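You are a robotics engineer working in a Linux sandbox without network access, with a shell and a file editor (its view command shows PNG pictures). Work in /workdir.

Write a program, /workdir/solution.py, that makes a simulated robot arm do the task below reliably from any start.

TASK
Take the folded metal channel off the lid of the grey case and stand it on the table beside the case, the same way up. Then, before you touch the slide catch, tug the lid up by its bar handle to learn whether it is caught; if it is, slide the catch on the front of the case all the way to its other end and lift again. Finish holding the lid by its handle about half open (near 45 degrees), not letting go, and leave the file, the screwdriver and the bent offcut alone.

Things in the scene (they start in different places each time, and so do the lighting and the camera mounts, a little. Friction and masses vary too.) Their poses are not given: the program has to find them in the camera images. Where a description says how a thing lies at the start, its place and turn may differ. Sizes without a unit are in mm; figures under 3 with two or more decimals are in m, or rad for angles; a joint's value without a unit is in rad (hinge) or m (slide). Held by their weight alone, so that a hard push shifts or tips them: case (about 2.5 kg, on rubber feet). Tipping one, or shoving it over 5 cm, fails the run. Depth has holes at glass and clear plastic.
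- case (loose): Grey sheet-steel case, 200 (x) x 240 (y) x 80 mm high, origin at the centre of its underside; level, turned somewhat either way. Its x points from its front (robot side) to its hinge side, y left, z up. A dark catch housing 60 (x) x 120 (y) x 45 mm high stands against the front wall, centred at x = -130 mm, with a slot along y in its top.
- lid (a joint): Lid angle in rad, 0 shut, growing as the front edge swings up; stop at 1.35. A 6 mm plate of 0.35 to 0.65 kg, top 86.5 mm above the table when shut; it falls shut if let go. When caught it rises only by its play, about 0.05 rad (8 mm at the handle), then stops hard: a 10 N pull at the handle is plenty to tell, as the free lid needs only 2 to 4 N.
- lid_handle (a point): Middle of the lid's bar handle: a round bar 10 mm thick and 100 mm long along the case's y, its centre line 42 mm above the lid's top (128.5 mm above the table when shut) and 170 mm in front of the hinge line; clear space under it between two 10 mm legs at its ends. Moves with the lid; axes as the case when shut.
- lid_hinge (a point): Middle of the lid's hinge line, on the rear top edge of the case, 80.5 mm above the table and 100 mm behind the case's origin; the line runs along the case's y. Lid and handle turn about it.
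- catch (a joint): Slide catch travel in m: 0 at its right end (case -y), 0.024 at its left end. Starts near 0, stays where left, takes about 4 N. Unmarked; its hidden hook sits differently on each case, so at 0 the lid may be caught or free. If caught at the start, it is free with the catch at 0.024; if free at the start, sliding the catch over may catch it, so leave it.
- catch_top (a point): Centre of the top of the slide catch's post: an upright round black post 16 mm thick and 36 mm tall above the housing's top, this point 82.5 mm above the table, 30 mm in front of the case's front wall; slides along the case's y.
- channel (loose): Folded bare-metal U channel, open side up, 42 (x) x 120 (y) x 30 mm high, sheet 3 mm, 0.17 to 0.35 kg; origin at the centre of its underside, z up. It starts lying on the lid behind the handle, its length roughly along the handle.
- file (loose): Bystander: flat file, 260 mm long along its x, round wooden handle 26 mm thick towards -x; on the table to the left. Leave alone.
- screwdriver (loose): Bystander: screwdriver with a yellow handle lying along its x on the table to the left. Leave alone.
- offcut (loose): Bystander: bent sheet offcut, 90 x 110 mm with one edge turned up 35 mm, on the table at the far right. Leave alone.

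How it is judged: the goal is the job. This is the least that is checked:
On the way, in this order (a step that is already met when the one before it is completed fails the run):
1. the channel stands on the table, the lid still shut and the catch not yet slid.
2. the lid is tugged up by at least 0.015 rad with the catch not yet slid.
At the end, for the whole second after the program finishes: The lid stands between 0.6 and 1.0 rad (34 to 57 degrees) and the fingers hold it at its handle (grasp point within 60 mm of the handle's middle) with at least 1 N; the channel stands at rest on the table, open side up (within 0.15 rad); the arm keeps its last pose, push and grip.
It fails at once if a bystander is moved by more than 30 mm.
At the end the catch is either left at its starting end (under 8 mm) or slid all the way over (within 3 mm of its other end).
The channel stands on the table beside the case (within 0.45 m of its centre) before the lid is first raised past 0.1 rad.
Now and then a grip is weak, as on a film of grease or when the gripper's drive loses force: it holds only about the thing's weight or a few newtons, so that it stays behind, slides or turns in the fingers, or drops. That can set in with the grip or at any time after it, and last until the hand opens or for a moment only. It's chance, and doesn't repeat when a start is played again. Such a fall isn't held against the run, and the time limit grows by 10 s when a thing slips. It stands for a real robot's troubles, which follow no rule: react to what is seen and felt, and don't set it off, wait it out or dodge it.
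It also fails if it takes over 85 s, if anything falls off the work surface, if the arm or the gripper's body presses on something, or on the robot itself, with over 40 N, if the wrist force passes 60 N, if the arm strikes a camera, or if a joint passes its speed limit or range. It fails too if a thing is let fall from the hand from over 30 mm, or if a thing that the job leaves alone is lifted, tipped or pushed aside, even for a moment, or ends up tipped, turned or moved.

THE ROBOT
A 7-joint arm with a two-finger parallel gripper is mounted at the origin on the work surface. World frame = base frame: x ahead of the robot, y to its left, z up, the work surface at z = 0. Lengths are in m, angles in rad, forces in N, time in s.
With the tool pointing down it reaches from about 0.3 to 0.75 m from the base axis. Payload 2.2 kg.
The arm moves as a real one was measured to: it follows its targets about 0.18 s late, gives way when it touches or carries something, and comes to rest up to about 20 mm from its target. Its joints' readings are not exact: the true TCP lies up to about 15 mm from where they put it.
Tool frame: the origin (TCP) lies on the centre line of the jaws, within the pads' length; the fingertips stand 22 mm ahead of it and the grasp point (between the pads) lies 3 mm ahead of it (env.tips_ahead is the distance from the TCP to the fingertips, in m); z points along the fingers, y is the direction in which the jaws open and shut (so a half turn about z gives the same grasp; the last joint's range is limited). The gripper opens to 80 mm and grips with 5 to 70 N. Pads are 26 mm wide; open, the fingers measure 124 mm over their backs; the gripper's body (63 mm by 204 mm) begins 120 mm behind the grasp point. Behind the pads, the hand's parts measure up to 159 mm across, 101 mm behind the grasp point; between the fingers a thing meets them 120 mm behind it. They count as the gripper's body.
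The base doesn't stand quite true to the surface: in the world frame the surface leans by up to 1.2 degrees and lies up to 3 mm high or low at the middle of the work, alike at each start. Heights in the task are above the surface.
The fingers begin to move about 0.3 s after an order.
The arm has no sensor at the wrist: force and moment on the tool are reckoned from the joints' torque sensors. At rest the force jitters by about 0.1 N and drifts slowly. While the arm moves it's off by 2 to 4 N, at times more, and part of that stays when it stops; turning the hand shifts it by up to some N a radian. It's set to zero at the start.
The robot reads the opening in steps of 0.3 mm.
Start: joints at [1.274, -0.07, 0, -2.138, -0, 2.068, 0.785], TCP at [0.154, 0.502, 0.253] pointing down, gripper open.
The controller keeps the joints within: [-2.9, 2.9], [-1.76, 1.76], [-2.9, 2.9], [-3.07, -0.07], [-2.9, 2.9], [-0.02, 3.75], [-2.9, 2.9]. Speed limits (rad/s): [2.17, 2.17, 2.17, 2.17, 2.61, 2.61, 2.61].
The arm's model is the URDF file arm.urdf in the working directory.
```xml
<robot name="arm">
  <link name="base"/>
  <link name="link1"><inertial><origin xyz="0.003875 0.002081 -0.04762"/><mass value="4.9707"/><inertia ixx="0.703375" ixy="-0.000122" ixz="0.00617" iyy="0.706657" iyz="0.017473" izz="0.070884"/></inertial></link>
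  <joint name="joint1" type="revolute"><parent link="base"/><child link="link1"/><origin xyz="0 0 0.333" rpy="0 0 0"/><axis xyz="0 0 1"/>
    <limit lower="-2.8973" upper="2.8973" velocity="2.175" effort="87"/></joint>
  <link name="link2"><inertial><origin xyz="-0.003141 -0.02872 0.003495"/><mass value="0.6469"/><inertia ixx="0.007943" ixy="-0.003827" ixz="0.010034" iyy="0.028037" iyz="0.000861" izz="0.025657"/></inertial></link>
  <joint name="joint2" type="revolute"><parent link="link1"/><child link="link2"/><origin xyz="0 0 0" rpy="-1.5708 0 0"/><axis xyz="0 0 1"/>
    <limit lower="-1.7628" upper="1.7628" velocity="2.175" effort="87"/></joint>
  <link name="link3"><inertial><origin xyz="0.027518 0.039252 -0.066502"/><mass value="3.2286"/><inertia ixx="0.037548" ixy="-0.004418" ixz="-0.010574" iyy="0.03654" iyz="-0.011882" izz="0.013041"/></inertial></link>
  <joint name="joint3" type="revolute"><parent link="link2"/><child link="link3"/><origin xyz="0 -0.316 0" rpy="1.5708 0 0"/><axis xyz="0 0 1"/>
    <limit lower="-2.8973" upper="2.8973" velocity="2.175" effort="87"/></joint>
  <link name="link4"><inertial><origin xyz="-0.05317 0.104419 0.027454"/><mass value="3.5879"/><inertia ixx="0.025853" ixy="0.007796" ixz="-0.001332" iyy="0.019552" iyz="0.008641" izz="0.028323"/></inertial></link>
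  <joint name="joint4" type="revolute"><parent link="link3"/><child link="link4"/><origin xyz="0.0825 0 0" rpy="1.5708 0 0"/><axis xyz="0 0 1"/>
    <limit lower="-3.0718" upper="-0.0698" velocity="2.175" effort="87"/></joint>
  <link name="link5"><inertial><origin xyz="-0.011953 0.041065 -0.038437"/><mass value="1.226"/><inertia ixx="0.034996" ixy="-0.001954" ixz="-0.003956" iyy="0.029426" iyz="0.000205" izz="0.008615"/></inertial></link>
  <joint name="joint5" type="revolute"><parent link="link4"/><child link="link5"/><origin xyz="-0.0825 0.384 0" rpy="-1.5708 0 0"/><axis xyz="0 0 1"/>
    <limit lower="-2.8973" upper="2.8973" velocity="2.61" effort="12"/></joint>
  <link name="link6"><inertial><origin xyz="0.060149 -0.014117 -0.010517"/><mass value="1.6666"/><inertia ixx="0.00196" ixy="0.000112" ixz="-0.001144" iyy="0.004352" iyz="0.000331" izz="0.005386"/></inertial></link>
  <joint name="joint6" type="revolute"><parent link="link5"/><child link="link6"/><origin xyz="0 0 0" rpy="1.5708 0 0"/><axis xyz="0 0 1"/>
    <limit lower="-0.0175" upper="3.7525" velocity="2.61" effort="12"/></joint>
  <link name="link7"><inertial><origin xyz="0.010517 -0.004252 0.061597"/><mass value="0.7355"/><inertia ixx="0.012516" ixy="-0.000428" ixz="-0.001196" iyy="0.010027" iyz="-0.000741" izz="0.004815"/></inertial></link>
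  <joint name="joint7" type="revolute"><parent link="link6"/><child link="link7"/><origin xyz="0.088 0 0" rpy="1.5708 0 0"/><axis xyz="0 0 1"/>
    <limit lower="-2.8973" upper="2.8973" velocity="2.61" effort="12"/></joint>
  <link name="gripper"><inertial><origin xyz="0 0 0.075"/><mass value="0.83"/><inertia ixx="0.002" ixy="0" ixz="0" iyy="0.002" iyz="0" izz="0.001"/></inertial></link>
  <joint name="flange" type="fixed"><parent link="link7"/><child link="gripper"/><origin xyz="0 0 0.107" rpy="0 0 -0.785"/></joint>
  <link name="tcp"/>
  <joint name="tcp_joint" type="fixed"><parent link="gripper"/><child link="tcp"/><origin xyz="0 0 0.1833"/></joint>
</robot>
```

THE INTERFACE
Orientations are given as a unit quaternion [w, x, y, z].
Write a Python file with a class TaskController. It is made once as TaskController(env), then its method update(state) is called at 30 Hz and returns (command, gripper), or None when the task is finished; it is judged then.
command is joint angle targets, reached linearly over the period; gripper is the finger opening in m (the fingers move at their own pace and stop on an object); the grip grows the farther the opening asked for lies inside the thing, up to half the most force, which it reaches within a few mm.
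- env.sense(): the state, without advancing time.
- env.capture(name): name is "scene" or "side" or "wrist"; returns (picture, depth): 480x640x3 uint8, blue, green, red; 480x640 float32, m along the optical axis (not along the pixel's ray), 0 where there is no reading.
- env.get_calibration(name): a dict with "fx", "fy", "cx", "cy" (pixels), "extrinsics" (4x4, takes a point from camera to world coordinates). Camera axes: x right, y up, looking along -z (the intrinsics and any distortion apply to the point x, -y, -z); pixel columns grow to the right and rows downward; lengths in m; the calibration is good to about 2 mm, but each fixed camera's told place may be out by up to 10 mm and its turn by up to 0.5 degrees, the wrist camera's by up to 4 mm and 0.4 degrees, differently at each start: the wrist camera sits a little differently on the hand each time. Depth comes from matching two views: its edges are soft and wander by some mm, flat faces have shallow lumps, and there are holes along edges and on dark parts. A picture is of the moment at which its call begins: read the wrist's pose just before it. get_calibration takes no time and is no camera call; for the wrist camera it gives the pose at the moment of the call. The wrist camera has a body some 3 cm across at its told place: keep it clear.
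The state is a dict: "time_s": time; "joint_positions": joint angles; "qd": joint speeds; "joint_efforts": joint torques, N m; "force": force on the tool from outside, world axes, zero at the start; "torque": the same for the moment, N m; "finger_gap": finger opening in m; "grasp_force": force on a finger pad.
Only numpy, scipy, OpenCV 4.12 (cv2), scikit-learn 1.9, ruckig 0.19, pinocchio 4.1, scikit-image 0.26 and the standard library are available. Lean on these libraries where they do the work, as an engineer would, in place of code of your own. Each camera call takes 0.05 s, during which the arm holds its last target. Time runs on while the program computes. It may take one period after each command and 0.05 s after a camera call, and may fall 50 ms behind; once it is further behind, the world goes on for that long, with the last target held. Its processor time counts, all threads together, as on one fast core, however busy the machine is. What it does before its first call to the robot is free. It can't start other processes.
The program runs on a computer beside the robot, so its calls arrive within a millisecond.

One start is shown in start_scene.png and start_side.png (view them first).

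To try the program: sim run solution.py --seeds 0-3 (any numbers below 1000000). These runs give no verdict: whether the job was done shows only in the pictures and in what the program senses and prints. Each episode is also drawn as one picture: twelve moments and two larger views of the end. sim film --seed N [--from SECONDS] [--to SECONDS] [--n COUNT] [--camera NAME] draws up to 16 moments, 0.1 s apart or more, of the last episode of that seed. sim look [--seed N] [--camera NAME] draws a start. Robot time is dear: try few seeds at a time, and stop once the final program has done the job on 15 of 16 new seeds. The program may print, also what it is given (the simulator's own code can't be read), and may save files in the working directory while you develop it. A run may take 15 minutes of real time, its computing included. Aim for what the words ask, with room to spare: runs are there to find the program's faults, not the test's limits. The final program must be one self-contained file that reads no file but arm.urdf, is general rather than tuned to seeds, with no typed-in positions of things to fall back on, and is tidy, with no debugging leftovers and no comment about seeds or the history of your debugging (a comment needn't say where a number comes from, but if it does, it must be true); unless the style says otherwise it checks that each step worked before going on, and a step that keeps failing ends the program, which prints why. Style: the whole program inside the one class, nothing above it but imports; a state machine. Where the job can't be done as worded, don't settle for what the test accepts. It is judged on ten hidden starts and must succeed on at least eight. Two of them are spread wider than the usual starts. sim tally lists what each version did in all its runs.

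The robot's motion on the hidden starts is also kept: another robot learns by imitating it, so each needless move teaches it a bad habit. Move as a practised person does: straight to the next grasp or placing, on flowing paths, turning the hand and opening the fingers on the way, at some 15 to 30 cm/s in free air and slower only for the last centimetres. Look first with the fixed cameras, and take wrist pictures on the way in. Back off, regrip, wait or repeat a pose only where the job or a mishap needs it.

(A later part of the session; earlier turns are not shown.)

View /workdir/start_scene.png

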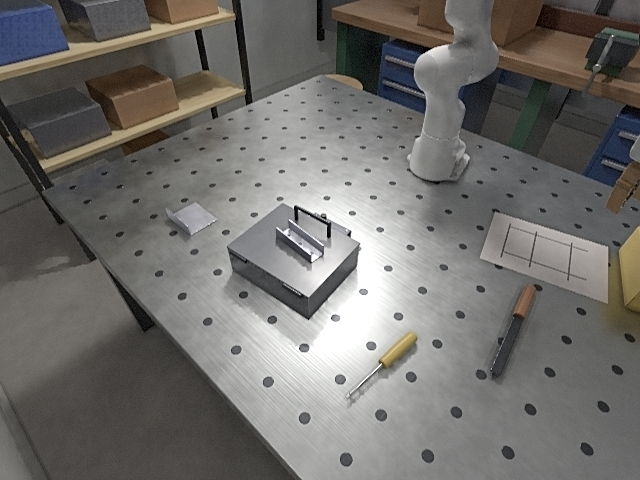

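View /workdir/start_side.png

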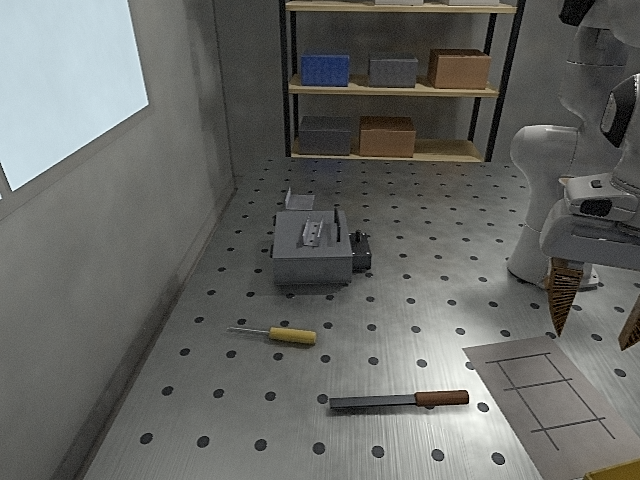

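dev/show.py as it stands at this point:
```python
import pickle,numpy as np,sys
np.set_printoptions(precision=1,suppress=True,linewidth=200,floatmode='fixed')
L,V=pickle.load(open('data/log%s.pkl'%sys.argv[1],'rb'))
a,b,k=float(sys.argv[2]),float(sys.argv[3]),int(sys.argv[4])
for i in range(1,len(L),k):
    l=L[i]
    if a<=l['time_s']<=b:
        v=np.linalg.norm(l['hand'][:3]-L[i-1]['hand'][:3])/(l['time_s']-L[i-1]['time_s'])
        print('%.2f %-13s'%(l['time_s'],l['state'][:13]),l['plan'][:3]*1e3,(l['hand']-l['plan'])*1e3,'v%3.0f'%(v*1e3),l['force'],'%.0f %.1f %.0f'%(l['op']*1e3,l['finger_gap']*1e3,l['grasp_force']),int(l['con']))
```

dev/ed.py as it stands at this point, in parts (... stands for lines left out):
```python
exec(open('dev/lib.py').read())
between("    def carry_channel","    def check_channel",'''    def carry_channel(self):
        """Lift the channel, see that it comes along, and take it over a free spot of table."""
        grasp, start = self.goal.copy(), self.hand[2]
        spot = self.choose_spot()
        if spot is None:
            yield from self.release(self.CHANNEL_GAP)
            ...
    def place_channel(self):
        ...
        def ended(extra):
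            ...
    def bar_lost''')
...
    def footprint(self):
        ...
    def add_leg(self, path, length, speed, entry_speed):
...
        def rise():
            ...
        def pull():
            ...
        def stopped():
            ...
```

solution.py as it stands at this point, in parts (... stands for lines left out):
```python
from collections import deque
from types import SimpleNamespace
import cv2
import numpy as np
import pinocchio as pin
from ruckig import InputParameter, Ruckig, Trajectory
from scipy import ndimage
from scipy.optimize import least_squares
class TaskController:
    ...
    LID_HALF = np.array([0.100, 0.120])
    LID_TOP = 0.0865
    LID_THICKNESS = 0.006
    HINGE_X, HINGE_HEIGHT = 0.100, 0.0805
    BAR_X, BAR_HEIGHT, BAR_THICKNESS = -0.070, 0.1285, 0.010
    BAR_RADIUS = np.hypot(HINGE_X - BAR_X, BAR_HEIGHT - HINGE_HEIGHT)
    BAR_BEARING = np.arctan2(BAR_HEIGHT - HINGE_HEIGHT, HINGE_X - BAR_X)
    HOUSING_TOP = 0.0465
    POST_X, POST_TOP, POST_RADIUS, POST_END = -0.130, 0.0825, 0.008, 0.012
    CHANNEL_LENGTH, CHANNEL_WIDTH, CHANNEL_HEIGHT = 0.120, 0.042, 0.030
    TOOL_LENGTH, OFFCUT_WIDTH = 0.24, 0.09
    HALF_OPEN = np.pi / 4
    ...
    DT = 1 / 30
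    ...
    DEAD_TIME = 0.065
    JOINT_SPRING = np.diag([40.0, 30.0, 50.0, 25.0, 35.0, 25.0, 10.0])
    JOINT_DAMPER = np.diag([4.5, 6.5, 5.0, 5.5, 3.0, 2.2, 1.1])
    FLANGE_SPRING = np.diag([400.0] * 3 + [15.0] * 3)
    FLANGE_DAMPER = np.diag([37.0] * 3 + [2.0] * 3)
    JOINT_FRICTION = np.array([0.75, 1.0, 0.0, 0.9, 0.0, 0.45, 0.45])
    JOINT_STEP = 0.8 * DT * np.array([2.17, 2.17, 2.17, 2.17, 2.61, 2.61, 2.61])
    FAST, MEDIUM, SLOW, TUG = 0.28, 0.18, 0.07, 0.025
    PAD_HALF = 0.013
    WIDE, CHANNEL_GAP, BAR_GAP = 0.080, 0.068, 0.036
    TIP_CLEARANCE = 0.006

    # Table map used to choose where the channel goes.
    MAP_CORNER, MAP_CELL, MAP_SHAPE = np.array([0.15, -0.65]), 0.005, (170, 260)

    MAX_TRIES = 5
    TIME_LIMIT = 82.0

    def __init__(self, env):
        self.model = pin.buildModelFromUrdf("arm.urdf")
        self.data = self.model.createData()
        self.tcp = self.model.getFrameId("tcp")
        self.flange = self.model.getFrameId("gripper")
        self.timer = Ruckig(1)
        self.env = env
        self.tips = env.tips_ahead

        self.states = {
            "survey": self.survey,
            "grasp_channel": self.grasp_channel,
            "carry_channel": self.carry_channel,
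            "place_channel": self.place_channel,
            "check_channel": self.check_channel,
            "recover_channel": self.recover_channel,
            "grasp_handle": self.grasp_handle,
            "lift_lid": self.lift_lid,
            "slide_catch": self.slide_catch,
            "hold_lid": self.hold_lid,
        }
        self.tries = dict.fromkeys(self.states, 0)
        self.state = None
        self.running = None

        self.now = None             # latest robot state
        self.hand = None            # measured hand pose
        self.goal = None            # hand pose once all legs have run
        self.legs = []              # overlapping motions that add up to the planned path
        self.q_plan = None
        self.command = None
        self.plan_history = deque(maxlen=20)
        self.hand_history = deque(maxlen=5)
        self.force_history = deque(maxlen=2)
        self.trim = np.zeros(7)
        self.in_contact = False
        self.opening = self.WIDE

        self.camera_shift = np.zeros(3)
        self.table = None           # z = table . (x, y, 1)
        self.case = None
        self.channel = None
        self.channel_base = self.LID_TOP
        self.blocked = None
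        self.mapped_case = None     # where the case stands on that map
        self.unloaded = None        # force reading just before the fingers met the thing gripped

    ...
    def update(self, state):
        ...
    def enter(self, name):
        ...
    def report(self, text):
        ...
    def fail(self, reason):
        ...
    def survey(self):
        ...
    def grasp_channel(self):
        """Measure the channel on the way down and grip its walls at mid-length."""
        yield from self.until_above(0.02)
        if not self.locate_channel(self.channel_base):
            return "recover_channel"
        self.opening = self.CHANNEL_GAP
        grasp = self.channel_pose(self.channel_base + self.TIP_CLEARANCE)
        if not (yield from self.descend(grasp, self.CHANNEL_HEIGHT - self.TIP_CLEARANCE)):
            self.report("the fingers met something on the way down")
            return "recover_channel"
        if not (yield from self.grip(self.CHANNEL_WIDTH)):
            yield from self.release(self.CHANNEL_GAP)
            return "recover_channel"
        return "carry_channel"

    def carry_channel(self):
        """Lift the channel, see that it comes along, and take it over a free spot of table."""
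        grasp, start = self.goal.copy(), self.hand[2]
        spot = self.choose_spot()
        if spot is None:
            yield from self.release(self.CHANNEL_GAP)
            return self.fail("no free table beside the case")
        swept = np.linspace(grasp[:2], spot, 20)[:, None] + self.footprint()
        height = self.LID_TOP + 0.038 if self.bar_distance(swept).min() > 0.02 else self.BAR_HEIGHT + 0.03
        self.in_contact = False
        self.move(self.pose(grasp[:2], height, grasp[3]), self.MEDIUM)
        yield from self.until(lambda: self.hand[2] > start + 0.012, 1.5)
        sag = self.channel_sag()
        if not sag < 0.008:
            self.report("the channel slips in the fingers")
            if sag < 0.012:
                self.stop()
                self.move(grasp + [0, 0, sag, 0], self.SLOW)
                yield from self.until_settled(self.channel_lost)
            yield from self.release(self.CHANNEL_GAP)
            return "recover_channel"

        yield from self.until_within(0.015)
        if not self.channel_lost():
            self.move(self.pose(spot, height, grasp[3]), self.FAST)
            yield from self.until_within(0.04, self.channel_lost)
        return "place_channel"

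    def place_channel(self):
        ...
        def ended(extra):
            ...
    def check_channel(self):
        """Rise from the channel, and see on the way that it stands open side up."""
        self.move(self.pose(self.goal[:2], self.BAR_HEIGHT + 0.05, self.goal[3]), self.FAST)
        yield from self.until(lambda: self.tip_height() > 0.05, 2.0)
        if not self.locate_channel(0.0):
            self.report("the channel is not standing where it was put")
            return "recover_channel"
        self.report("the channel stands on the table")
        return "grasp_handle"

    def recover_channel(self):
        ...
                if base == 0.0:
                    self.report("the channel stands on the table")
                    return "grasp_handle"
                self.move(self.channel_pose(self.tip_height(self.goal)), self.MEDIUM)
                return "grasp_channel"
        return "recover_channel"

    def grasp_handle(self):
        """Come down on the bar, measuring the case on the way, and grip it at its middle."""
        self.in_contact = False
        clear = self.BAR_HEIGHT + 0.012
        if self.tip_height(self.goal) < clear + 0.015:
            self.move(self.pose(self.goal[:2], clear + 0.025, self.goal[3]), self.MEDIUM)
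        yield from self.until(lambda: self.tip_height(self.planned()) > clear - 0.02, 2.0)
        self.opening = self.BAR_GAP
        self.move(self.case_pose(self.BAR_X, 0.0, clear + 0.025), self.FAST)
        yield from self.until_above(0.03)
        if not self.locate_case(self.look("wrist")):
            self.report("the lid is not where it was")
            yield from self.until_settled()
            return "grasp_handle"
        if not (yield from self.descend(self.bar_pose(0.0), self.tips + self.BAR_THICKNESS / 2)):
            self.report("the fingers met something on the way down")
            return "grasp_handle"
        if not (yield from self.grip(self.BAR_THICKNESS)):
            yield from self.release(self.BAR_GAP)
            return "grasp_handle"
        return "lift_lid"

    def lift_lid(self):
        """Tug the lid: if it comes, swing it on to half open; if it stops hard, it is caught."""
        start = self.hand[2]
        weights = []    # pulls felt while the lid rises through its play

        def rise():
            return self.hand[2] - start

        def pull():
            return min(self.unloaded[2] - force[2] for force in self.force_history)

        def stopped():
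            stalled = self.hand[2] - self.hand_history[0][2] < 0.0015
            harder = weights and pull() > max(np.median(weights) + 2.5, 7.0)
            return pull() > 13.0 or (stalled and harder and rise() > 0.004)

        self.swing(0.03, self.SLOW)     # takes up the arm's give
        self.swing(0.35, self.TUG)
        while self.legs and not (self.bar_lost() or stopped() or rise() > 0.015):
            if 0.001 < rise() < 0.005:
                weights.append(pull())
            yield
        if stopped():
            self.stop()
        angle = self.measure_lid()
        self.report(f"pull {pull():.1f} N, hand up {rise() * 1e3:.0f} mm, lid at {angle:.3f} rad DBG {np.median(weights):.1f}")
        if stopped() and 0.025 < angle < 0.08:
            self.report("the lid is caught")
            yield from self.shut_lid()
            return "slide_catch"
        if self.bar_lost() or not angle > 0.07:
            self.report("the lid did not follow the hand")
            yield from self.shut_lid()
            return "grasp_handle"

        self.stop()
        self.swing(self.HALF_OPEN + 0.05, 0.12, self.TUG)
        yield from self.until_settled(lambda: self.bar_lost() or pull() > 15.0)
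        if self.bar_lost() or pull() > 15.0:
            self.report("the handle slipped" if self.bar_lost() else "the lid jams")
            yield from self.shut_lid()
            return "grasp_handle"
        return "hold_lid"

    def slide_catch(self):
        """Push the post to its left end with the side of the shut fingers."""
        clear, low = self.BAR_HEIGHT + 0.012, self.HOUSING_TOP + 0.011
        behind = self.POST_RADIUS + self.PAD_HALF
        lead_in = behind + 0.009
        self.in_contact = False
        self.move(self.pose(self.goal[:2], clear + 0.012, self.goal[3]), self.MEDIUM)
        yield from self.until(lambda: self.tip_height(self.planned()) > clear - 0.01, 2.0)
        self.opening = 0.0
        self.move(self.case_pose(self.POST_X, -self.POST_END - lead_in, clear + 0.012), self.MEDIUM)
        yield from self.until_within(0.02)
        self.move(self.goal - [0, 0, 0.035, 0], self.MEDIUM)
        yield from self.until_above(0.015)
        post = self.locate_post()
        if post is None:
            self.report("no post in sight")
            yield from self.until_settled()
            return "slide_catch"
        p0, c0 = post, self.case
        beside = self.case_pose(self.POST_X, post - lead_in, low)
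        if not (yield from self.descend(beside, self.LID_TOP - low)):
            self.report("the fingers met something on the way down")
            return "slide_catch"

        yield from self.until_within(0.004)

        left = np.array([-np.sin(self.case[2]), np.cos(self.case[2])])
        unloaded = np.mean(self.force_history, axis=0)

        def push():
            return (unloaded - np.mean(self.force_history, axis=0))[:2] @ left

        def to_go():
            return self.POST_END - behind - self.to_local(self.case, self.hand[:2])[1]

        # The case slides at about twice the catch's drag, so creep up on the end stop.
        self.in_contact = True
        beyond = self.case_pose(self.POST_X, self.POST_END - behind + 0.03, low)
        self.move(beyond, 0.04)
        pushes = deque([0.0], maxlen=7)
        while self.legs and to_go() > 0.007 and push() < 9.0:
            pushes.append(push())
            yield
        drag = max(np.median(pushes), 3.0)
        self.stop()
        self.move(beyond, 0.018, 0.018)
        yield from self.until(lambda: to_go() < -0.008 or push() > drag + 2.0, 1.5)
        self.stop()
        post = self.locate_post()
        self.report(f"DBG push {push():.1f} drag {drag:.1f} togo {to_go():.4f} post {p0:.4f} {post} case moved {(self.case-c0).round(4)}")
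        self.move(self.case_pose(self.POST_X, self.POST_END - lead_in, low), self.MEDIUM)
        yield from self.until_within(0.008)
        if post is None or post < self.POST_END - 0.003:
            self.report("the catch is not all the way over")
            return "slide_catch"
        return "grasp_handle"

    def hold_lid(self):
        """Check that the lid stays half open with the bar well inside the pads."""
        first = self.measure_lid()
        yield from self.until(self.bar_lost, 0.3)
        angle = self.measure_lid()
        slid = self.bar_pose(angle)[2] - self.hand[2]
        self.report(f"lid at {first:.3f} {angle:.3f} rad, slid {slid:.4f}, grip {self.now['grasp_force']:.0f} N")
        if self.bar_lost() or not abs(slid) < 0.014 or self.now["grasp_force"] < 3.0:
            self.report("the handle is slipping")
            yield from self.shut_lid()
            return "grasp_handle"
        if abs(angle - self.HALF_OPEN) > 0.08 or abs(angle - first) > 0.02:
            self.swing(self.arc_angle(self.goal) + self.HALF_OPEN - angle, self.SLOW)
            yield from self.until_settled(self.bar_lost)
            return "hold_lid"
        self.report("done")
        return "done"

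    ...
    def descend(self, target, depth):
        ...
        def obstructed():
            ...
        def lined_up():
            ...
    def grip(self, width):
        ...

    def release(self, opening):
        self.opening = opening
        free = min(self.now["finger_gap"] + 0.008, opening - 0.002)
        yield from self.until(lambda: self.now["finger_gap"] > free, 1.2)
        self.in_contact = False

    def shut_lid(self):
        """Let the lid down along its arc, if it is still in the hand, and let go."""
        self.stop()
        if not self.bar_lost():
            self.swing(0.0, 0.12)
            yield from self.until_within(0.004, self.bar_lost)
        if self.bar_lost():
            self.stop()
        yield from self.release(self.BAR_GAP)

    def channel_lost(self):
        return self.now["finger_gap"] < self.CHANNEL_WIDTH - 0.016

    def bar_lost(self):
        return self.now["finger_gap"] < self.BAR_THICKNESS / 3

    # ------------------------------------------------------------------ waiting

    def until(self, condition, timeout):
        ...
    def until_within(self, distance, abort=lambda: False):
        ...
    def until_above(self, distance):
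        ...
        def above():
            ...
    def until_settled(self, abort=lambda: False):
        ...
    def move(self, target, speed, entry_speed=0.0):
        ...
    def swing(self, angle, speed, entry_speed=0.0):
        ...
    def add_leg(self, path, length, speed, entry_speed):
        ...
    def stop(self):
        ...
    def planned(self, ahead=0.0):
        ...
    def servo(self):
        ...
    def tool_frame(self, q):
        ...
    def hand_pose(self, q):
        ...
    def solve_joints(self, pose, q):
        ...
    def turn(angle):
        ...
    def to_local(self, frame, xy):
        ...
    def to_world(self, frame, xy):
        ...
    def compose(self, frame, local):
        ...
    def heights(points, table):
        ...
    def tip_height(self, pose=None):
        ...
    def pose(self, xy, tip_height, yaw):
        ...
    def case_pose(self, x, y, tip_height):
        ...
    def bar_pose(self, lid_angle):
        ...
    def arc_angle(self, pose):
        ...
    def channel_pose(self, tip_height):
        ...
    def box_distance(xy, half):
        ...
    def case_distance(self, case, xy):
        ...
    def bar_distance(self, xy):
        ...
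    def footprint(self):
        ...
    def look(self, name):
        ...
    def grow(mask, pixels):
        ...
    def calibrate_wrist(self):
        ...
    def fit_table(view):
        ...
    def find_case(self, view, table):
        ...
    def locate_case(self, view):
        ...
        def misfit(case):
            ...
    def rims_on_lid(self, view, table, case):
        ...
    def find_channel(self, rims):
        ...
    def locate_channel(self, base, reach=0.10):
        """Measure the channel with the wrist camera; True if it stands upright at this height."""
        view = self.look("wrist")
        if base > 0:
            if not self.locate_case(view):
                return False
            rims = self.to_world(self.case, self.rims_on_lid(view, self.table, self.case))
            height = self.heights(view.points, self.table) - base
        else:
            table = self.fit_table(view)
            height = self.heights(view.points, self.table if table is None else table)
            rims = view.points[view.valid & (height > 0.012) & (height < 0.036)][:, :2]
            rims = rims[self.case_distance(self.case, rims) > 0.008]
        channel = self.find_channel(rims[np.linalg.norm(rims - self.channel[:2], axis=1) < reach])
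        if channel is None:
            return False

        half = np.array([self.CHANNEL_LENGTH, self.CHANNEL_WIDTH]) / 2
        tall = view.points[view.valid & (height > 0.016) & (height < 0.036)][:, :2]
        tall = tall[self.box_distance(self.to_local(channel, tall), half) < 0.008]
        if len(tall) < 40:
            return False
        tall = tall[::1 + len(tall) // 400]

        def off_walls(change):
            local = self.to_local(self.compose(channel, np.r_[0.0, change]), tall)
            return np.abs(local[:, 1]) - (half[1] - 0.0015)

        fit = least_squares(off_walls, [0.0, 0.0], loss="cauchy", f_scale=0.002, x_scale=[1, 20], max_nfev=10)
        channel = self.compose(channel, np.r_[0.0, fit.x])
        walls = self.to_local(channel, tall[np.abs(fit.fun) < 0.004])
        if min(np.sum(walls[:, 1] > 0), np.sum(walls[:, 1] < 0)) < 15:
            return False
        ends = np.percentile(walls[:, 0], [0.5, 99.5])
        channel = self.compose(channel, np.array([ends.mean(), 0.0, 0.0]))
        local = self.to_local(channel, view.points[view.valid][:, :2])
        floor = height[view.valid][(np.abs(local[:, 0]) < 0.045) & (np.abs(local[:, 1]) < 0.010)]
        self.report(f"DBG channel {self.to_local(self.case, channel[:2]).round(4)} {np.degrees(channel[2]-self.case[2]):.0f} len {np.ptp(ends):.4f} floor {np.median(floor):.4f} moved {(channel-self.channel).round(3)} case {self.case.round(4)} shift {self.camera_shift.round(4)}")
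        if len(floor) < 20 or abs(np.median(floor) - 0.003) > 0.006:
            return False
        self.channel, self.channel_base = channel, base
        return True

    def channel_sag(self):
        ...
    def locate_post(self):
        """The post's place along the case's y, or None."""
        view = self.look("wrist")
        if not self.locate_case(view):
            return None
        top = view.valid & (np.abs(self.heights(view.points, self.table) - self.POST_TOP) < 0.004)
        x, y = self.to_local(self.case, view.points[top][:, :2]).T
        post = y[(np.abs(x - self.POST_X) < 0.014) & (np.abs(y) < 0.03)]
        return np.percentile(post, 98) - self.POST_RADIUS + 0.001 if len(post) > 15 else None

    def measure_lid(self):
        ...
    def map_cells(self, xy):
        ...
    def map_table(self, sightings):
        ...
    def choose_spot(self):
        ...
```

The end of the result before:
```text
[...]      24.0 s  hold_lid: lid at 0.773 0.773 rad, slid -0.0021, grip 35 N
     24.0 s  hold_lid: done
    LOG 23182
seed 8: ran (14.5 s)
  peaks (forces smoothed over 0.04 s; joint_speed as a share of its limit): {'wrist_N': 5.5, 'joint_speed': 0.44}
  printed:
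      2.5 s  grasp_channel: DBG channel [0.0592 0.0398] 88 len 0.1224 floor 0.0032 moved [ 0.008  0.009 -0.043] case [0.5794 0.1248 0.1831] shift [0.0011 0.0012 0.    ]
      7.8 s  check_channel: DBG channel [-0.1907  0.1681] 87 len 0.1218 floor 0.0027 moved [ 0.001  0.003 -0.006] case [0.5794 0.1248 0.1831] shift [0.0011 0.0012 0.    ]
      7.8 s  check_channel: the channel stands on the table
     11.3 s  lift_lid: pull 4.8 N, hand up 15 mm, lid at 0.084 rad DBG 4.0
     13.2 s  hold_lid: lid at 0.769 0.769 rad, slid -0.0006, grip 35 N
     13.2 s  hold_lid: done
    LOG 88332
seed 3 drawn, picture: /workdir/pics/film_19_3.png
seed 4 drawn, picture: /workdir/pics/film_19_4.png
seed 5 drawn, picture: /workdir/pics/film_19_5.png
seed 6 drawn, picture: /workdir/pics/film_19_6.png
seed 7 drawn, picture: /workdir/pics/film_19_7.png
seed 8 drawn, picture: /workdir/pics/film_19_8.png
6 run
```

```bash
cd /workdir; cat > dev/ed.py <<'E'
exec(open('dev/lib.py').read())
between("        post = self.locate_post()\n        self.report(f\"DBG push","        if post is None or post <",'''        self.report(f"DBG push {push():.1f} drag {drag:.1f} togo {to_go():.4f}")
        self.move(self.case_pose(self.POST_X, self.POST_END - lead_in, low), self.MEDIUM)
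        yield from self.until_within(0.010)
        self.move(self.pose(self.goal[:2], clear + 0.02, self.goal[3]), self.MEDIUM)
        yield from self.until(lambda: self.tip_height() > low + 0.01, 1.0)
        self.in_contact = False
        yield from self.until(lambda: self.tip_height() > self.POST_TOP + 0.02, 1.0)
        post = self.locate_post()
        self.report(f"DBG post {p0:.4f} {post} case moved {(self.case-c0).round(4)}")
''')
save()
E
python dev/ed.py; cat solution.py dev/tail.py > dev/t.py; sim run dev/t.py --seeds 3,7,9,10 | grep -v "DBG channel"
```

```text
seed 3: ran (22.43 s)
  peaks (forces smoothed over 0.04 s; joint_speed as a share of its limit): {'wrist_N': 10.46, 'joint_speed': 0.33}
  printed:
      8.1 s  check_channel: the channel stands on the table
     11.6 s  lift_lid: pull 11.7 N, hand up 8 mm, lid at 0.045 rad DBG 3.9
     11.6 s  lift_lid: the lid is caught
     15.5 s  slide_catch: DBG push 8.2 drag 5.9 togo -0.0021
     16.3 s  slide_catch: DBG post -0.0091 0.011823466288859732 case moved [0.0002 0.0016 0.0067]
     19.3 s  lift_lid: pull 4.8 N, hand up 16 mm, lid at 0.091 rad DBG 5.4
     21.1 s  hold_lid: lid at 0.776 0.776 rad, slid -0.0018, grip 35 N
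     21.1 s  hold_lid: done
    LOG 12636
seed 7: ran (22.6 s)
  peaks (forces smoothed over 0.04 s; joint_speed as a share of its limit): {'wrist_N': 9.62, 'joint_speed': 0.5}
  printed:
      8.1 s  check_channel: the channel stands on the table
     11.4 s  lift_lid: pull 10.4 N, hand up 8 mm, lid at 0.042 rad DBG 4.3
     11.4 s  lift_lid: the lid is caught
     15.6 s  slide_catch: DBG push 8.1 drag 6.0 togo -0.0019
     16.4 s  slide_catch: DBG post -0.0119 0.01192779795588093 case moved [-0.0002  0.0016  0.0047]
     19.4 s  lift_lid: pull 6.7 N, hand up 16 mm, lid at 0.084 rad DBG 5.4
     21.2 s  hold_lid: lid at 0.771 0.771 rad, slid -0.0022, grip 35 N
     21.2 s  hold_lid: done
    LOG 23182
seed 9: ran (22.37 s)
  peaks (forces smoothed over 0.04 s; joint_speed as a share of its limit): {'wrist_N': 10.82, 'joint_speed': 0.34}
  printed:
      7.6 s  check_channel: the channel stands on the table
     11.1 s  lift_lid: pull 12.1 N, hand up 8 mm, lid at 0.045 rad DBG 6.0
     11.1 s  lift_lid: the lid is caught
     15.3 s  slide_catch: DBG push 7.7 drag 5.7 togo -0.0016
     16.1 s  slide_catch: DBG post -0.0118 0.011686041771480717 case moved [-0.0011  0.001   0.0043]
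     19.2 s  lift_lid: pull 7.3 N, hand up 16 mm, lid at 0.089 rad DBG 7.4
     21.0 s  hold_lid: lid at 0.764 0.764 rad, slid -0.0019, grip 35 N
     21.0 s  hold_lid: done
    LOG 9697
seed 10: ran (22.5 s)
  peaks (forces smoothed over 0.04 s; joint_speed as a share of its limit): {'wrist_N': 10.52, 'joint_speed': 0.45}
  printed:
      8.2 s  check_channel: the channel stands on the table
     11.7 s  lift_lid: pull 11.5 N, hand up 8 mm, lid at 0.052 rad DBG 5.3
     11.7 s  lift_lid: the lid is caught
     15.6 s  slide_catch: DBG push 8.1 drag 5.9 togo -0.0010
     16.4 s  slide_catch: DBG post -0.0108 0.009703338811950124 case moved [-0.001   0.0015 -0.0059]
     19.4 s  lift_lid: pull 3.9 N, hand up 15 mm, lid at 0.093 rad DBG 4.1
     21.1 s  hold_lid: lid at 0.779 0.779 rad, slid -0.0015, grip 35 N
     21.1 s  hold_lid: done
    LOG 56482
seed 3 drawn, picture: /workdir/pics/film_23_3.png
seed 7 drawn, picture: /workdir/pics/film_23_7.png
seed 9 drawn, picture: /workdir/pics/film_23_9.png
seed 10 drawn, picture: /workdir/pics/film_23_10.png
4 run
```

```bash
cd /workdir; python dev/show.py 56482 14.2 16.5 2; cat > dev/post.py <<'E'
import pickle,numpy as np,cv2,sys
sys.path.insert(0,'.')
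from solution import TaskController as T
class E: tips_ahead=.022
np.set_printoptions(precision=1,suppress=True,linewidth=200)
o=[]
for n in sys.argv[1:]:
  L,V=pickle.load(open('data/log%s.pkl'%n,'rb'))
  for t,s,v,cs,tb,ch in V:
    if s not in('slide_catch',):continue
    c=T(E);c.case=cs;c.table=tb;ok=c.locate_case(v)
    h=c.heights(v.points,c.table);l=c.to_local(c.case,v.points[...,:2])
    m=v.valid&(abs(h-.0825)<.004)&(abs(l[...,0]+.13)<.014)&(abs(l[...,1])<.03)
    hm=v.valid&(abs(h-.0465)<.004)&(abs(l[...,0]+.135)<.02)
    print(n,round(t,1),ok,m.sum(),np.percentile(l[m][:,1],[2,50,98])*1e3,l[m].mean(0)*1e3,np.percentile(l[hm][:,1],99.5)*1e3,(c.case-cs)*1e3)
    im=cv2.applyColorMap(np.clip((h+.02)/.17*255,0,255).astype(np.uint8),cv2.COLORMAP_TURBO);im[~v.valid]=0;im[m]=255;o.append(im)
cv2.imwrite('pics/a.png',np.vstack([np.hstack(o[i:i+4]) for i in range(0,len(o),4)]))
E
python dev/post.py 12636 23182 9697 56482
```

View /workdir/pics/a.png

View /workdir/pics/film_23_10.png

```text
14.22 slide_catch   [ 428.9 -154.2   91.2] [ 0.0 -1.3  7.2 -1.7] v 97 [-1.1 -1.7  0.8] 0 0.6 0 0
14.28 slide_catch   [ 428.9 -154.1   87.6] [ 0.1 -1.3  4.8 -1.7] v 87 [-1.8  0.2  0.7] 0 0.6 0 1
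14.35 slide_catch   [ 428.9 -153.3   86.4] [ 0.4 -2.2  1.5 -1.7] v 58 [-1.0 -0.0  0.2] 0 0.6 0 1
14.42 slide_catch   [ 429.0 -151.1   86.3] [ 0.6 -4.1 -0.3 -0.8] v 23 [-1.5 -1.8 -0.1] 0 0.6 0 1
14.48 slide_catch   [ 429.1 -148.4   86.3] [ 0.7 -4.7 -0.6  1.4] v 39 [-0.3 -2.5  0.3] 0 0.6 0 1
14.55 slide_catch   [ 429.2 -145.8   86.2] [ 1.0 -4.1 -0.7  2.3] v 52 [-0.9 -2.0 -0.0] 0 0.6 0 1
14.62 slide_catch   [ 429.3 -143.1   86.2] [ 1.1 -3.3 -0.9  2.8] v 51 [-0.8 -1.2 -0.8] 0 0.6 0 1
14.68 slide_catch   [ 429.4 -140.4   86.1] [ 1.1 -2.8 -1.0  3.0] v 46 [-0.9 -4.5  0.4] 0 0.6 2 1
14.75 slide_catch   [ 429.5 -137.8   86.1] [ 1.0 -4.1 -0.8  1.7] v 13 [-1.3 -4.6 -1.4] 0 0.6 2 1
14.82 slide_catch   [ 429.6 -135.1   86.0] [ 0.9 -6.5 -0.8  0.1] v  4 [-1.1 -4.7 -0.9] 0 0.6 2 1
14.88 slide_catch   [ 429.7 -132.4   86.0] [ 0.8 -8.6 -0.8 -1.3] v 11 [-0.7 -5.9 -1.2] 0 0.6 2 1
14.95 slide_catch   [ 429.8 -129.8   85.9] [ 0.8 -9.8 -0.7 -2.2] v 24 [-1.4 -5.0 -0.8] 0 0.6 2 1
15.02 slide_catch   [ 429.9 -127.1   85.9] [  0.8 -10.3  -0.7  -2.6] v 35 [-0.9 -6.1 -1.2] 0 0.6 2 1
15.08 slide_catch   [ 430.0 -124.4   85.8] [  0.8 -10.3  -0.7  -2.7] v 42 [-0.1 -5.9 -0.3] 0 0.6 2 1
15.15 slide_catch   [ 430.1 -121.8   85.8] [  0.9 -10.0  -0.6  -2.6] v 45 [-0.7 -5.9 -0.7] 0 0.6 2 1
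15.22 slide_catch   [ 430.2 -119.8   85.8] [ 0.9 -9.0 -0.6 -2.5] v 44 [-1.4 -5.2 -0.5] 0 0.6 2 1
15.28 slide_catch   [ 430.3 -118.6   85.7] [ 1.0 -7.3 -0.6 -2.4] v 43 [-0.8 -5.5  0.3] 0 0.6 2 1
15.35 slide_catch   [ 430.3 -117.4   85.7] [ 1.2 -6.1 -0.6 -1.9] v 33 [-1.8 -5.6 -0.4] 0 0.6 2 1
15.42 slide_catch   [ 430.4 -116.2   85.7] [ 1.3 -5.9 -0.7 -1.4] v 17 [-2.2 -5.7  0.3] 0 0.6 2 1
15.48 slide_catch   [ 430.4 -115.1   85.7] [ 1.2 -6.5 -0.6 -1.3] v  8 [-2.0 -7.7  0.0] 0 0.6 3 1
15.55 slide_catch   [ 430.5 -113.9   85.7] [ 1.1 -7.7 -0.6 -2.1] v  1 [-1.4 -6.9 -0.5] 0 0.6 2 1
15.62 slide_catch   [ 430.5 -113.3   85.6] [ 1.1 -8.2 -0.6 -2.9] v  1 [-1.9 -8.2 -0.6] 0 0.6 3 1
15.68 slide_catch   [ 430.4 -114.1   85.7] [ 1.1 -7.4 -0.6 -3.8] v  1 [-1.9 -8.2 -0.6] 0 0.6 3 1
15.75 slide_catch   [ 430.3 -117.0   85.7] [ 1.2 -4.7 -0.6 -4.4] v  5 [-1.0 -5.9 -0.2] 0 0.6 2 1
15.82 slide_catch   [ 430.2 -121.5   85.8] [ 1.2 -0.5 -0.7 -5.2] v  6 [-0.3 -2.4 -0.8] 0 0.6 0 1
15.88 slide_catch   [ 430.0 -126.3   86.1] [ 1.2  3.6 -1.0 -4.5] v 13 [-0.9 -1.7 -1.1] 0 0.6 0 1
15.95 slide_catch   [ 429.8 -129.9   87.9] [ 1.2  5.6 -2.7 -2.6] v 27 [-0.6 -1.0 -0.3] 0 0.6 0 1
16.02 slide_catch   [ 429.8 -131.3   92.6] [ 1.6  4.6 -6.6 -0.7] v 41 [-0.8 -0.7 -0.8] 0 0.6 0 1
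16.08 slide_catch   [ 429.8 -131.4  100.7] [  2.1   2.8 -12.1   0.5] v 57 [-0.5 -0.0 -0.9] 0 0.6 0 1
16.15 slide_catch   [ 429.8 -131.4  111.4] [  2.4   2.0 -16.9  -0.1] v103 [-1.4 -1.0 -3.0] 0 0.6 0 1
16.22 slide_catch   [ 429.8 -131.4  123.3] [  2.4   2.0 -19.5  -0.2] v150 [ 0.2 -1.2 -1.4] 0 0.6 0 0
16.28 slide_catch   [ 429.8 -131.4  135.3] [  2.3   2.0 -20.0  -0.1] v178 [ 0.5 -0.5 -1.7] 0 0.6 0 0
16.35 slide_catch   [ 429.8 -131.4  147.3] [  2.0   2.1 -19.6  -0.2] v187 [-0.3 -0.9 -1.3] 0 0.6 0 0
16.47 grasp_handle  [ 429.8 -131.4  167.9] [  1.3   2.3 -18.3  -0.1] v188 [-0.3  0.1 -0.5] 36 0.6 0 0
12636 13.4 True 68 [-13.9  -7.8  -2.1] [-128.5   -8.2] 56.19697569379996 [-2.  -0.5  4.7]
12636 16.3 True 111 [ 6.5 12.8 18.8] [-128.8   12.8] 57.11300754217521 [0.2 1.6 6.7]
23182 13.3 True 73 [-17.7 -10.5  -4.9] [-128.   -10.9] 57.49231883633716 [-0.8  1.6 10.7]
23182 16.4 True 111 [ 5.5 13.  18.9] [-128.7   12.8] 58.67416236031639 [-0.2  1.6  4.7]
9697 12.9 True 61 [-15.5  -9.7  -4.8] [-129.1  -10. ] 57.45692063504284 [-1.2 -1.1  9.3]
9697 16.1 True 103 [ 5.5 12.1 18.7] [-128.4   12.4] 57.497932088860715 [-1.1  1.   4.3]
56482 13.5 True 63 [-17.1  -9.6  -3.8] [-129.2  -10.1] 55.75746066986012 [-1.8 -0.  -2.7]
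56482 16.4 True 103 [ 4.3 10.6 16.7] [-128.5   10.5] 56.090088656444664 [-1.   1.5 -5.9]
```

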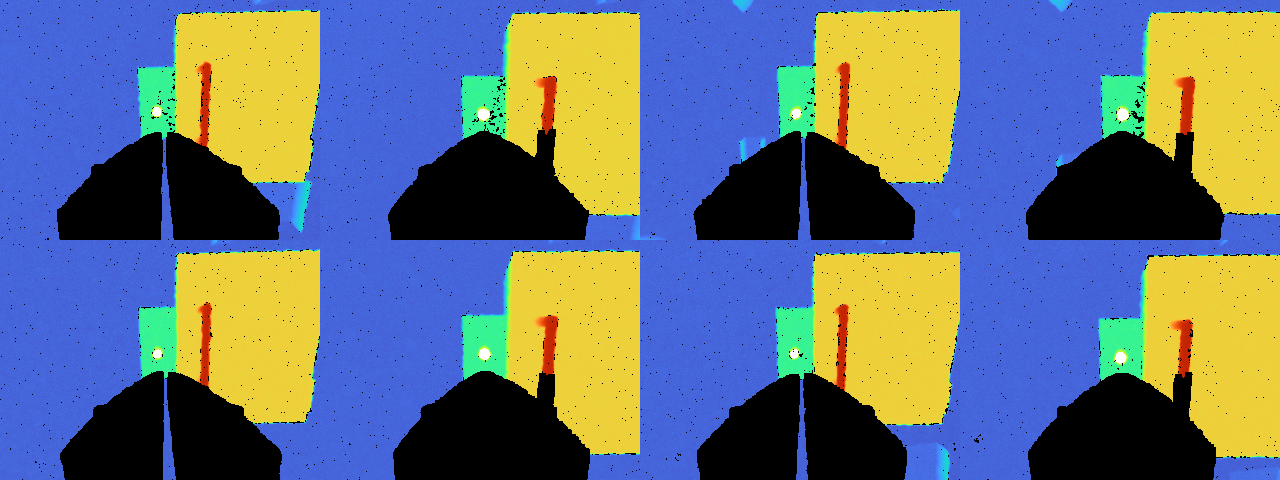

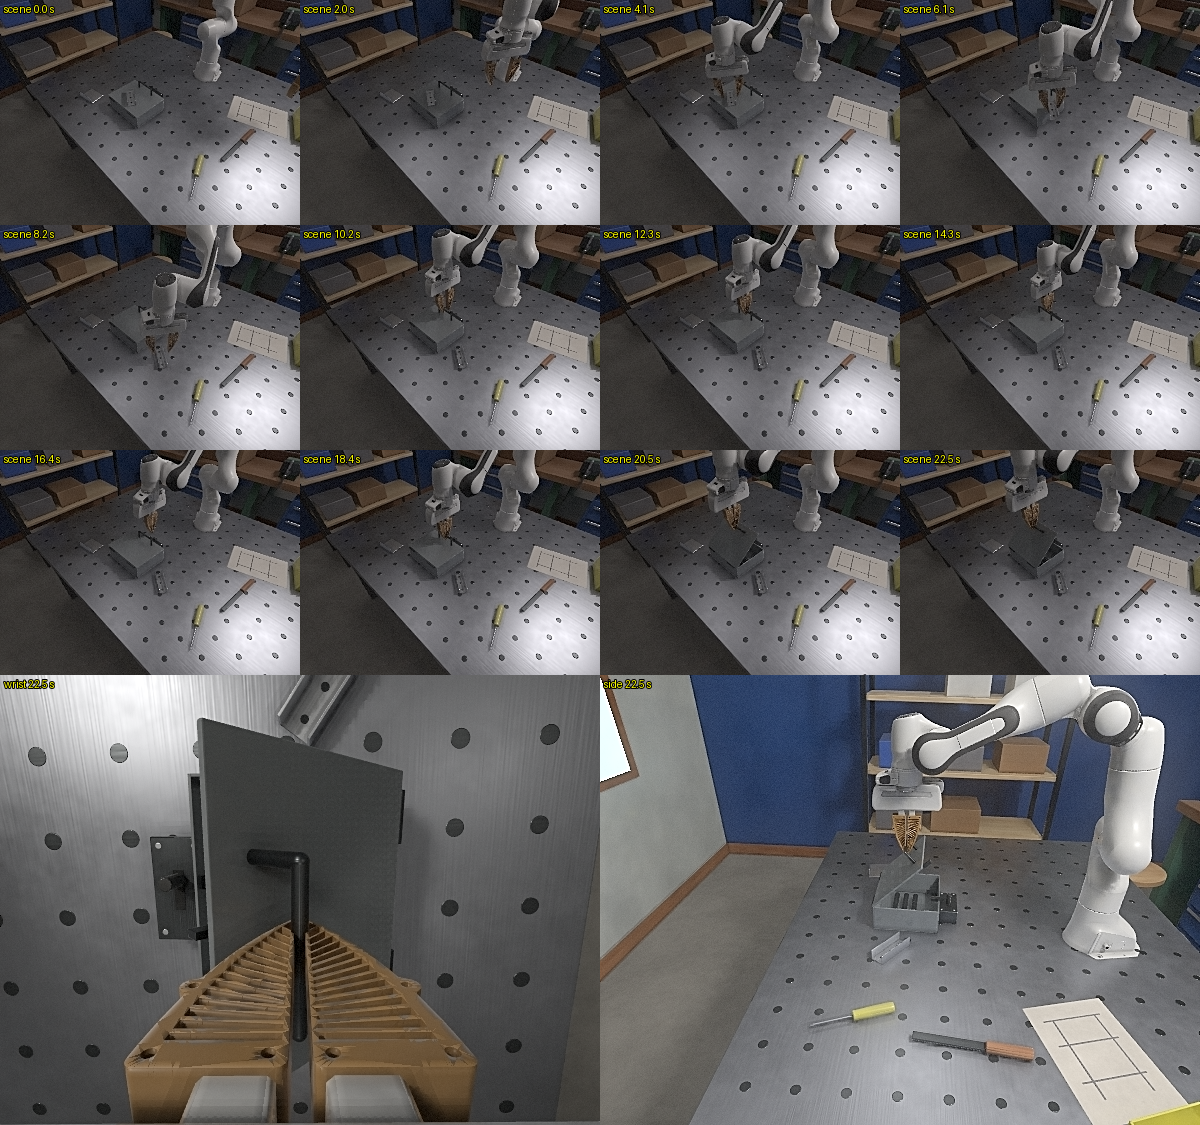

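```bash
cd /workdir; cat > dev/ed.py <<'E'
exec(open('dev/lib.py').read())
rep("np.percentile(post, 98) - self.POST_RADIUS + 0.001 if","post.mean() if")
rep("post < self.POST_END - 0.003:","post < self.POST_END - 0.0035:")
s=s.replace('"grasp_handle"','"reach_handle"').replace("self.grasp_handle","self.reach_handle").replace("def grasp_handle","def reach_handle")
rep('''            "lift_lid":''','''            "grip_handle": self.grip_handle,
            "lift_lid":''')
rep("Come down on the bar, measuring the case on the way, and grip it at its middle.","Come down astride the middle of the bar, measuring the case on the way.")
rep('''        if not (yield from self.grip(self.BAR_THICKNESS)):
''','''        return "grip_handle"

    def grip_handle(self):
        if not (yield from self.grip(self.BAR_THICKNESS)):
''')
between("        if stopped() and 0.025","    def slide_catch",'''        if stopped() and 0.03 < angle < 0.08:
            self.report("the lid is caught")
            retry = yield from self.shut_lid()
            return retry if self.catch_over else "slide_catch"
        if self.bar_lost() or not angle > 0.07:
            self.report("the lid did not follow the hand")
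            return (yield from self.shut_lid())

        self.stop()
        self.swing(self.HALF_OPEN + 0.05, 0.12, self.TUG)
        yield from self.until_settled(lambda: self.bar_lost() or pull() > 15.0)
        if self.bar_lost() or pull() > 15.0:
            self.report("the handle slipped" if self.bar_lost() else "the lid jams")
            return (yield from self.shut_lid())
        return "hold_lid"

''')
rep('''            yield from self.shut_lid()
            return "reach_handle"
        if abs(angle''','''            return (yield from self.shut_lid())
        if abs(angle''')
rep('''"grasp_force"] < 3.0''','''"grasp_force"] < 5.0''')
rep("+ 2.5, 7.0)","+ 2.5, 8.5)")
rep('''            return "slide_catch"
        return "reach_handle"''','''            return "slide_catch"
        self.catch_over = True
        return "reach_handle"''')
rep("        self.unloaded = None ","        self.catch_over = False\n        self.unloaded = None ")
between("    def shut_lid","    def channel_lost",'''    def shut_lid(self):
        """Let the lid down, if it is still in the hand, and let go. Returns how to take it again."""
        self.stop()
        if not self.bar_lost():
            self.swing(0.0, 0.12)
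            yield from self.until_within(0.004, self.bar_lost)
        lost = self.bar_lost()
        if lost:
            self.stop()
        yield from self.release(self.BAR_GAP)
        return "reach_handle" if lost else "grip_handle"

''')
rep("MAX_TRIES = 5","MAX_TRIES = 6")
save()
E
python dev/ed.py
cat > dev/inj.py <<'E'

_B2=TaskController
class TaskController(_B2):
    t0=None
    def update(s,st):
        r=super().update(st)
        if r is None: return r
        if s.t0 is None and s.state in('carry_channel','place_channel') and s.case_distance(s.case,s.hand[:2])>EDGE: s.t0=st['time_s'];print('INJECT',s.t0)
        if s.t0 and st['time_s']-s.t0<.2: return r[0],.05
        return r
EDGE=-0.085
E
cat solution.py dev/tail.py dev/inj.py > dev/t.py; sim run dev/t.py --seeds 4,5,6,8
```

```text
seed 4: ran (18.55 s)
  peaks (forces smoothed over 0.04 s; joint_speed as a share of its limit): {'wrist_N': 5.82, 'joint_speed': 0.47}
  printed:
      2.9 s  grasp_channel: DBG channel [0.0399 0.0378] 117 len 0.1222 floor 0.0033 moved [ 0.012 -0.     0.059] case [ 0.6451  0.0415 -0.2036] shift [-0.001  -0.0003  0.    ]
    INJECT 4.4333
      5.2 s  place_channel: the channel fell from the fingers
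      6.2 s  recover_channel: DBG channel [0.0378 0.0372] 117 len 0.1223 floor 0.0033 moved [ 0.003 -0.002 -0.001] case [ 0.6451  0.0421 -0.1998] shift [-0.001  -0.0003  0.    ]
      6.2 s  grasp_channel: DBG channel [0.0384 0.0366] 116 len 0.1228 floor 0.0033 moved [ 0.    -0.001  0.002] case [ 0.6448  0.0421 -0.1958] shift [-0.001  -0.0003  0.    ]
     11.7 s  check_channel: DBG channel [-0.2531  0.1241] 117 len 0.1209 floor 0.0028 moved [0.    0.003 0.009] case [ 0.6448  0.0421 -0.1958] shift [-0.001  -0.0003  0.    ]
     11.7 s  check_channel: the channel stands on the table
     15.4 s  lift_lid: pull 4.5 N, hand up 15 mm, lid at 0.089 rad DBG 4.7
     17.2 s  hold_lid: lid at 0.769 0.769 rad, slid -0.0017, grip 35 N
     17.2 s  hold_lid: done
    LOG 17645
seed 5: ran (18.32 s)
  peaks (forces smoothed over 0.04 s; joint_speed as a share of its limit): {'wrist_N': 6.04, 'joint_speed': 0.48}
  printed:
      3.0 s  grasp_channel: DBG channel [0.0312 0.0263] 53 len 0.1203 floor 0.0034 moved [ 0.008  0.001 -0.032] case [ 0.6208 -0.0206 -0.3901] shift [-0.0026 -0.0014  0.    ]
    INJECT 4.5667
      5.3 s  place_channel: the channel fell from the fingers
      6.4 s  recover_channel: DBG channel [0.0286 0.0257] 51 len 0.1227 floor 0.0035 moved [-0.002 -0.007 -0.026] case [ 0.621  -0.0199 -0.3933] shift [-0.0026 -0.0014  0.    ]
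      6.4 s  grasp_channel: DBG channel [0.0293 0.0255] 51 len 0.1237 floor 0.0035 moved [-0.    -0.    -0.001] case [ 0.6202 -0.0197 -0.3909] shift [-0.0026 -0.0014  0.    ]
     11.5 s  check_channel: DBG channel [-0.0298  0.2104] 51 len 0.1244 floor 0.0028 moved [-0.    -0.001 -0.   ] case [ 0.6202 -0.0197 -0.3909] shift [-0.0026 -0.0014  0.    ]
     11.5 s  check_channel: the channel stands on the table
     15.2 s  lift_lid: pull 6.6 N, hand up 15 mm, lid at 0.092 rad DBG 6.2
     17.0 s  hold_lid: lid at 0.774 0.774 rad, slid -0.0011, grip 35 N
     17.0 s  hold_lid: done
    LOG 60326
seed 6: ran (17.98 s)
  peaks (forces smoothed over 0.04 s; joint_speed as a share of its limit): {'wrist_N': 5.68, 'joint_speed': 0.49}
  printed:
      2.9 s  grasp_channel: DBG channel [0.0182 0.0412] 53 len 0.1218 floor 0.0031 moved [ 0.008 -0.009  0.087] case [ 0.5843 -0.0743  0.1496] shift [ 0.0003 -0.0014  0.    ]
    INJECT 4.4333
      4.8 s  carry_channel: the channel slips in the fingers
      6.3 s  recover_channel: DBG channel [0.0178 0.042 ] 53 len 0.1198 floor 0.0030 moved [-0.001  0.001 -0.007] case [ 0.5842 -0.0739  0.1502] shift [ 0.0003 -0.0014  0.    ]
      6.3 s  grasp_channel: DBG channel [0.018  0.0411] 52 len 0.1226 floor 0.0030 moved [-0.001 -0.001  0.001] case [ 0.5831 -0.0742  0.1525] shift [ 0.0003 -0.0014  0.    ]
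     11.1 s  check_channel: DBG channel [0.0168 0.2255] 53 len 0.1242 floor 0.0028 moved [ 0.001 -0.     0.006] case [ 0.5831 -0.0742  0.1525] shift [ 0.0003 -0.0014  0.    ]
     11.1 s  check_channel: the channel stands on the table
     14.8 s  lift_lid: pull 3.5 N, hand up 15 mm, lid at 0.083 rad DBG 3.9
     16.6 s  hold_lid: lid at 0.776 0.776 rad, slid -0.0021, grip 35 N
     16.6 s  hold_lid: done
    LOG 4942
seed 8: ran (17.88 s)
  peaks (forces smoothed over 0.04 s; joint_speed as a share of its limit): {'wrist_N': 5.96, 'joint_speed': 0.43}
  printed:
      2.5 s  grasp_channel: DBG channel [0.0592 0.0398] 88 len 0.1224 floor 0.0032 moved [ 0.008  0.009 -0.043] case [0.5794 0.1248 0.1831] shift [0.0011 0.0012 0.    ]
    INJECT 4.0333
      4.8 s  place_channel: the channel fell from the fingers
      5.8 s  recover_channel: DBG channel [0.0571 0.0393] 87 len 0.1205 floor 0.0031 moved [ 0.004 -0.002  0.001] case [0.58   0.1259 0.1924] shift [0.0011 0.0012 0.    ]
      5.8 s  grasp_channel: DBG channel [0.0585 0.0394] 87 len 0.1223 floor 0.0032 moved [ 0.    -0.    -0.001] case [0.5787 0.1256 0.1904] shift [0.0011 0.0012 0.    ]
     11.2 s  check_channel: DBG channel [-0.1908  0.1662] 87 len 0.1237 floor 0.0027 moved [ 0.002  0.001 -0.003] case [0.5787 0.1256 0.1904] shift [0.0011 0.0012 0.    ]
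     11.2 s  check_channel: the channel stands on the table
     14.7 s  lift_lid: pull 4.9 N, hand up 15 mm, lid at 0.081 rad DBG 4.6
     16.5 s  hold_lid: lid at 0.774 0.773 rad, slid -0.0021, grip 35 N
     16.5 s  hold_lid: done
    LOG 88332
seed 4 drawn, picture: /workdir/pics/film_27_4.png
seed 5 drawn, picture: /workdir/pics/film_27_5.png
seed 6 drawn, picture: /workdir/pics/film_27_6.png
seed 8 drawn, picture: /workdir/pics/film_27_8.png
4 run
```

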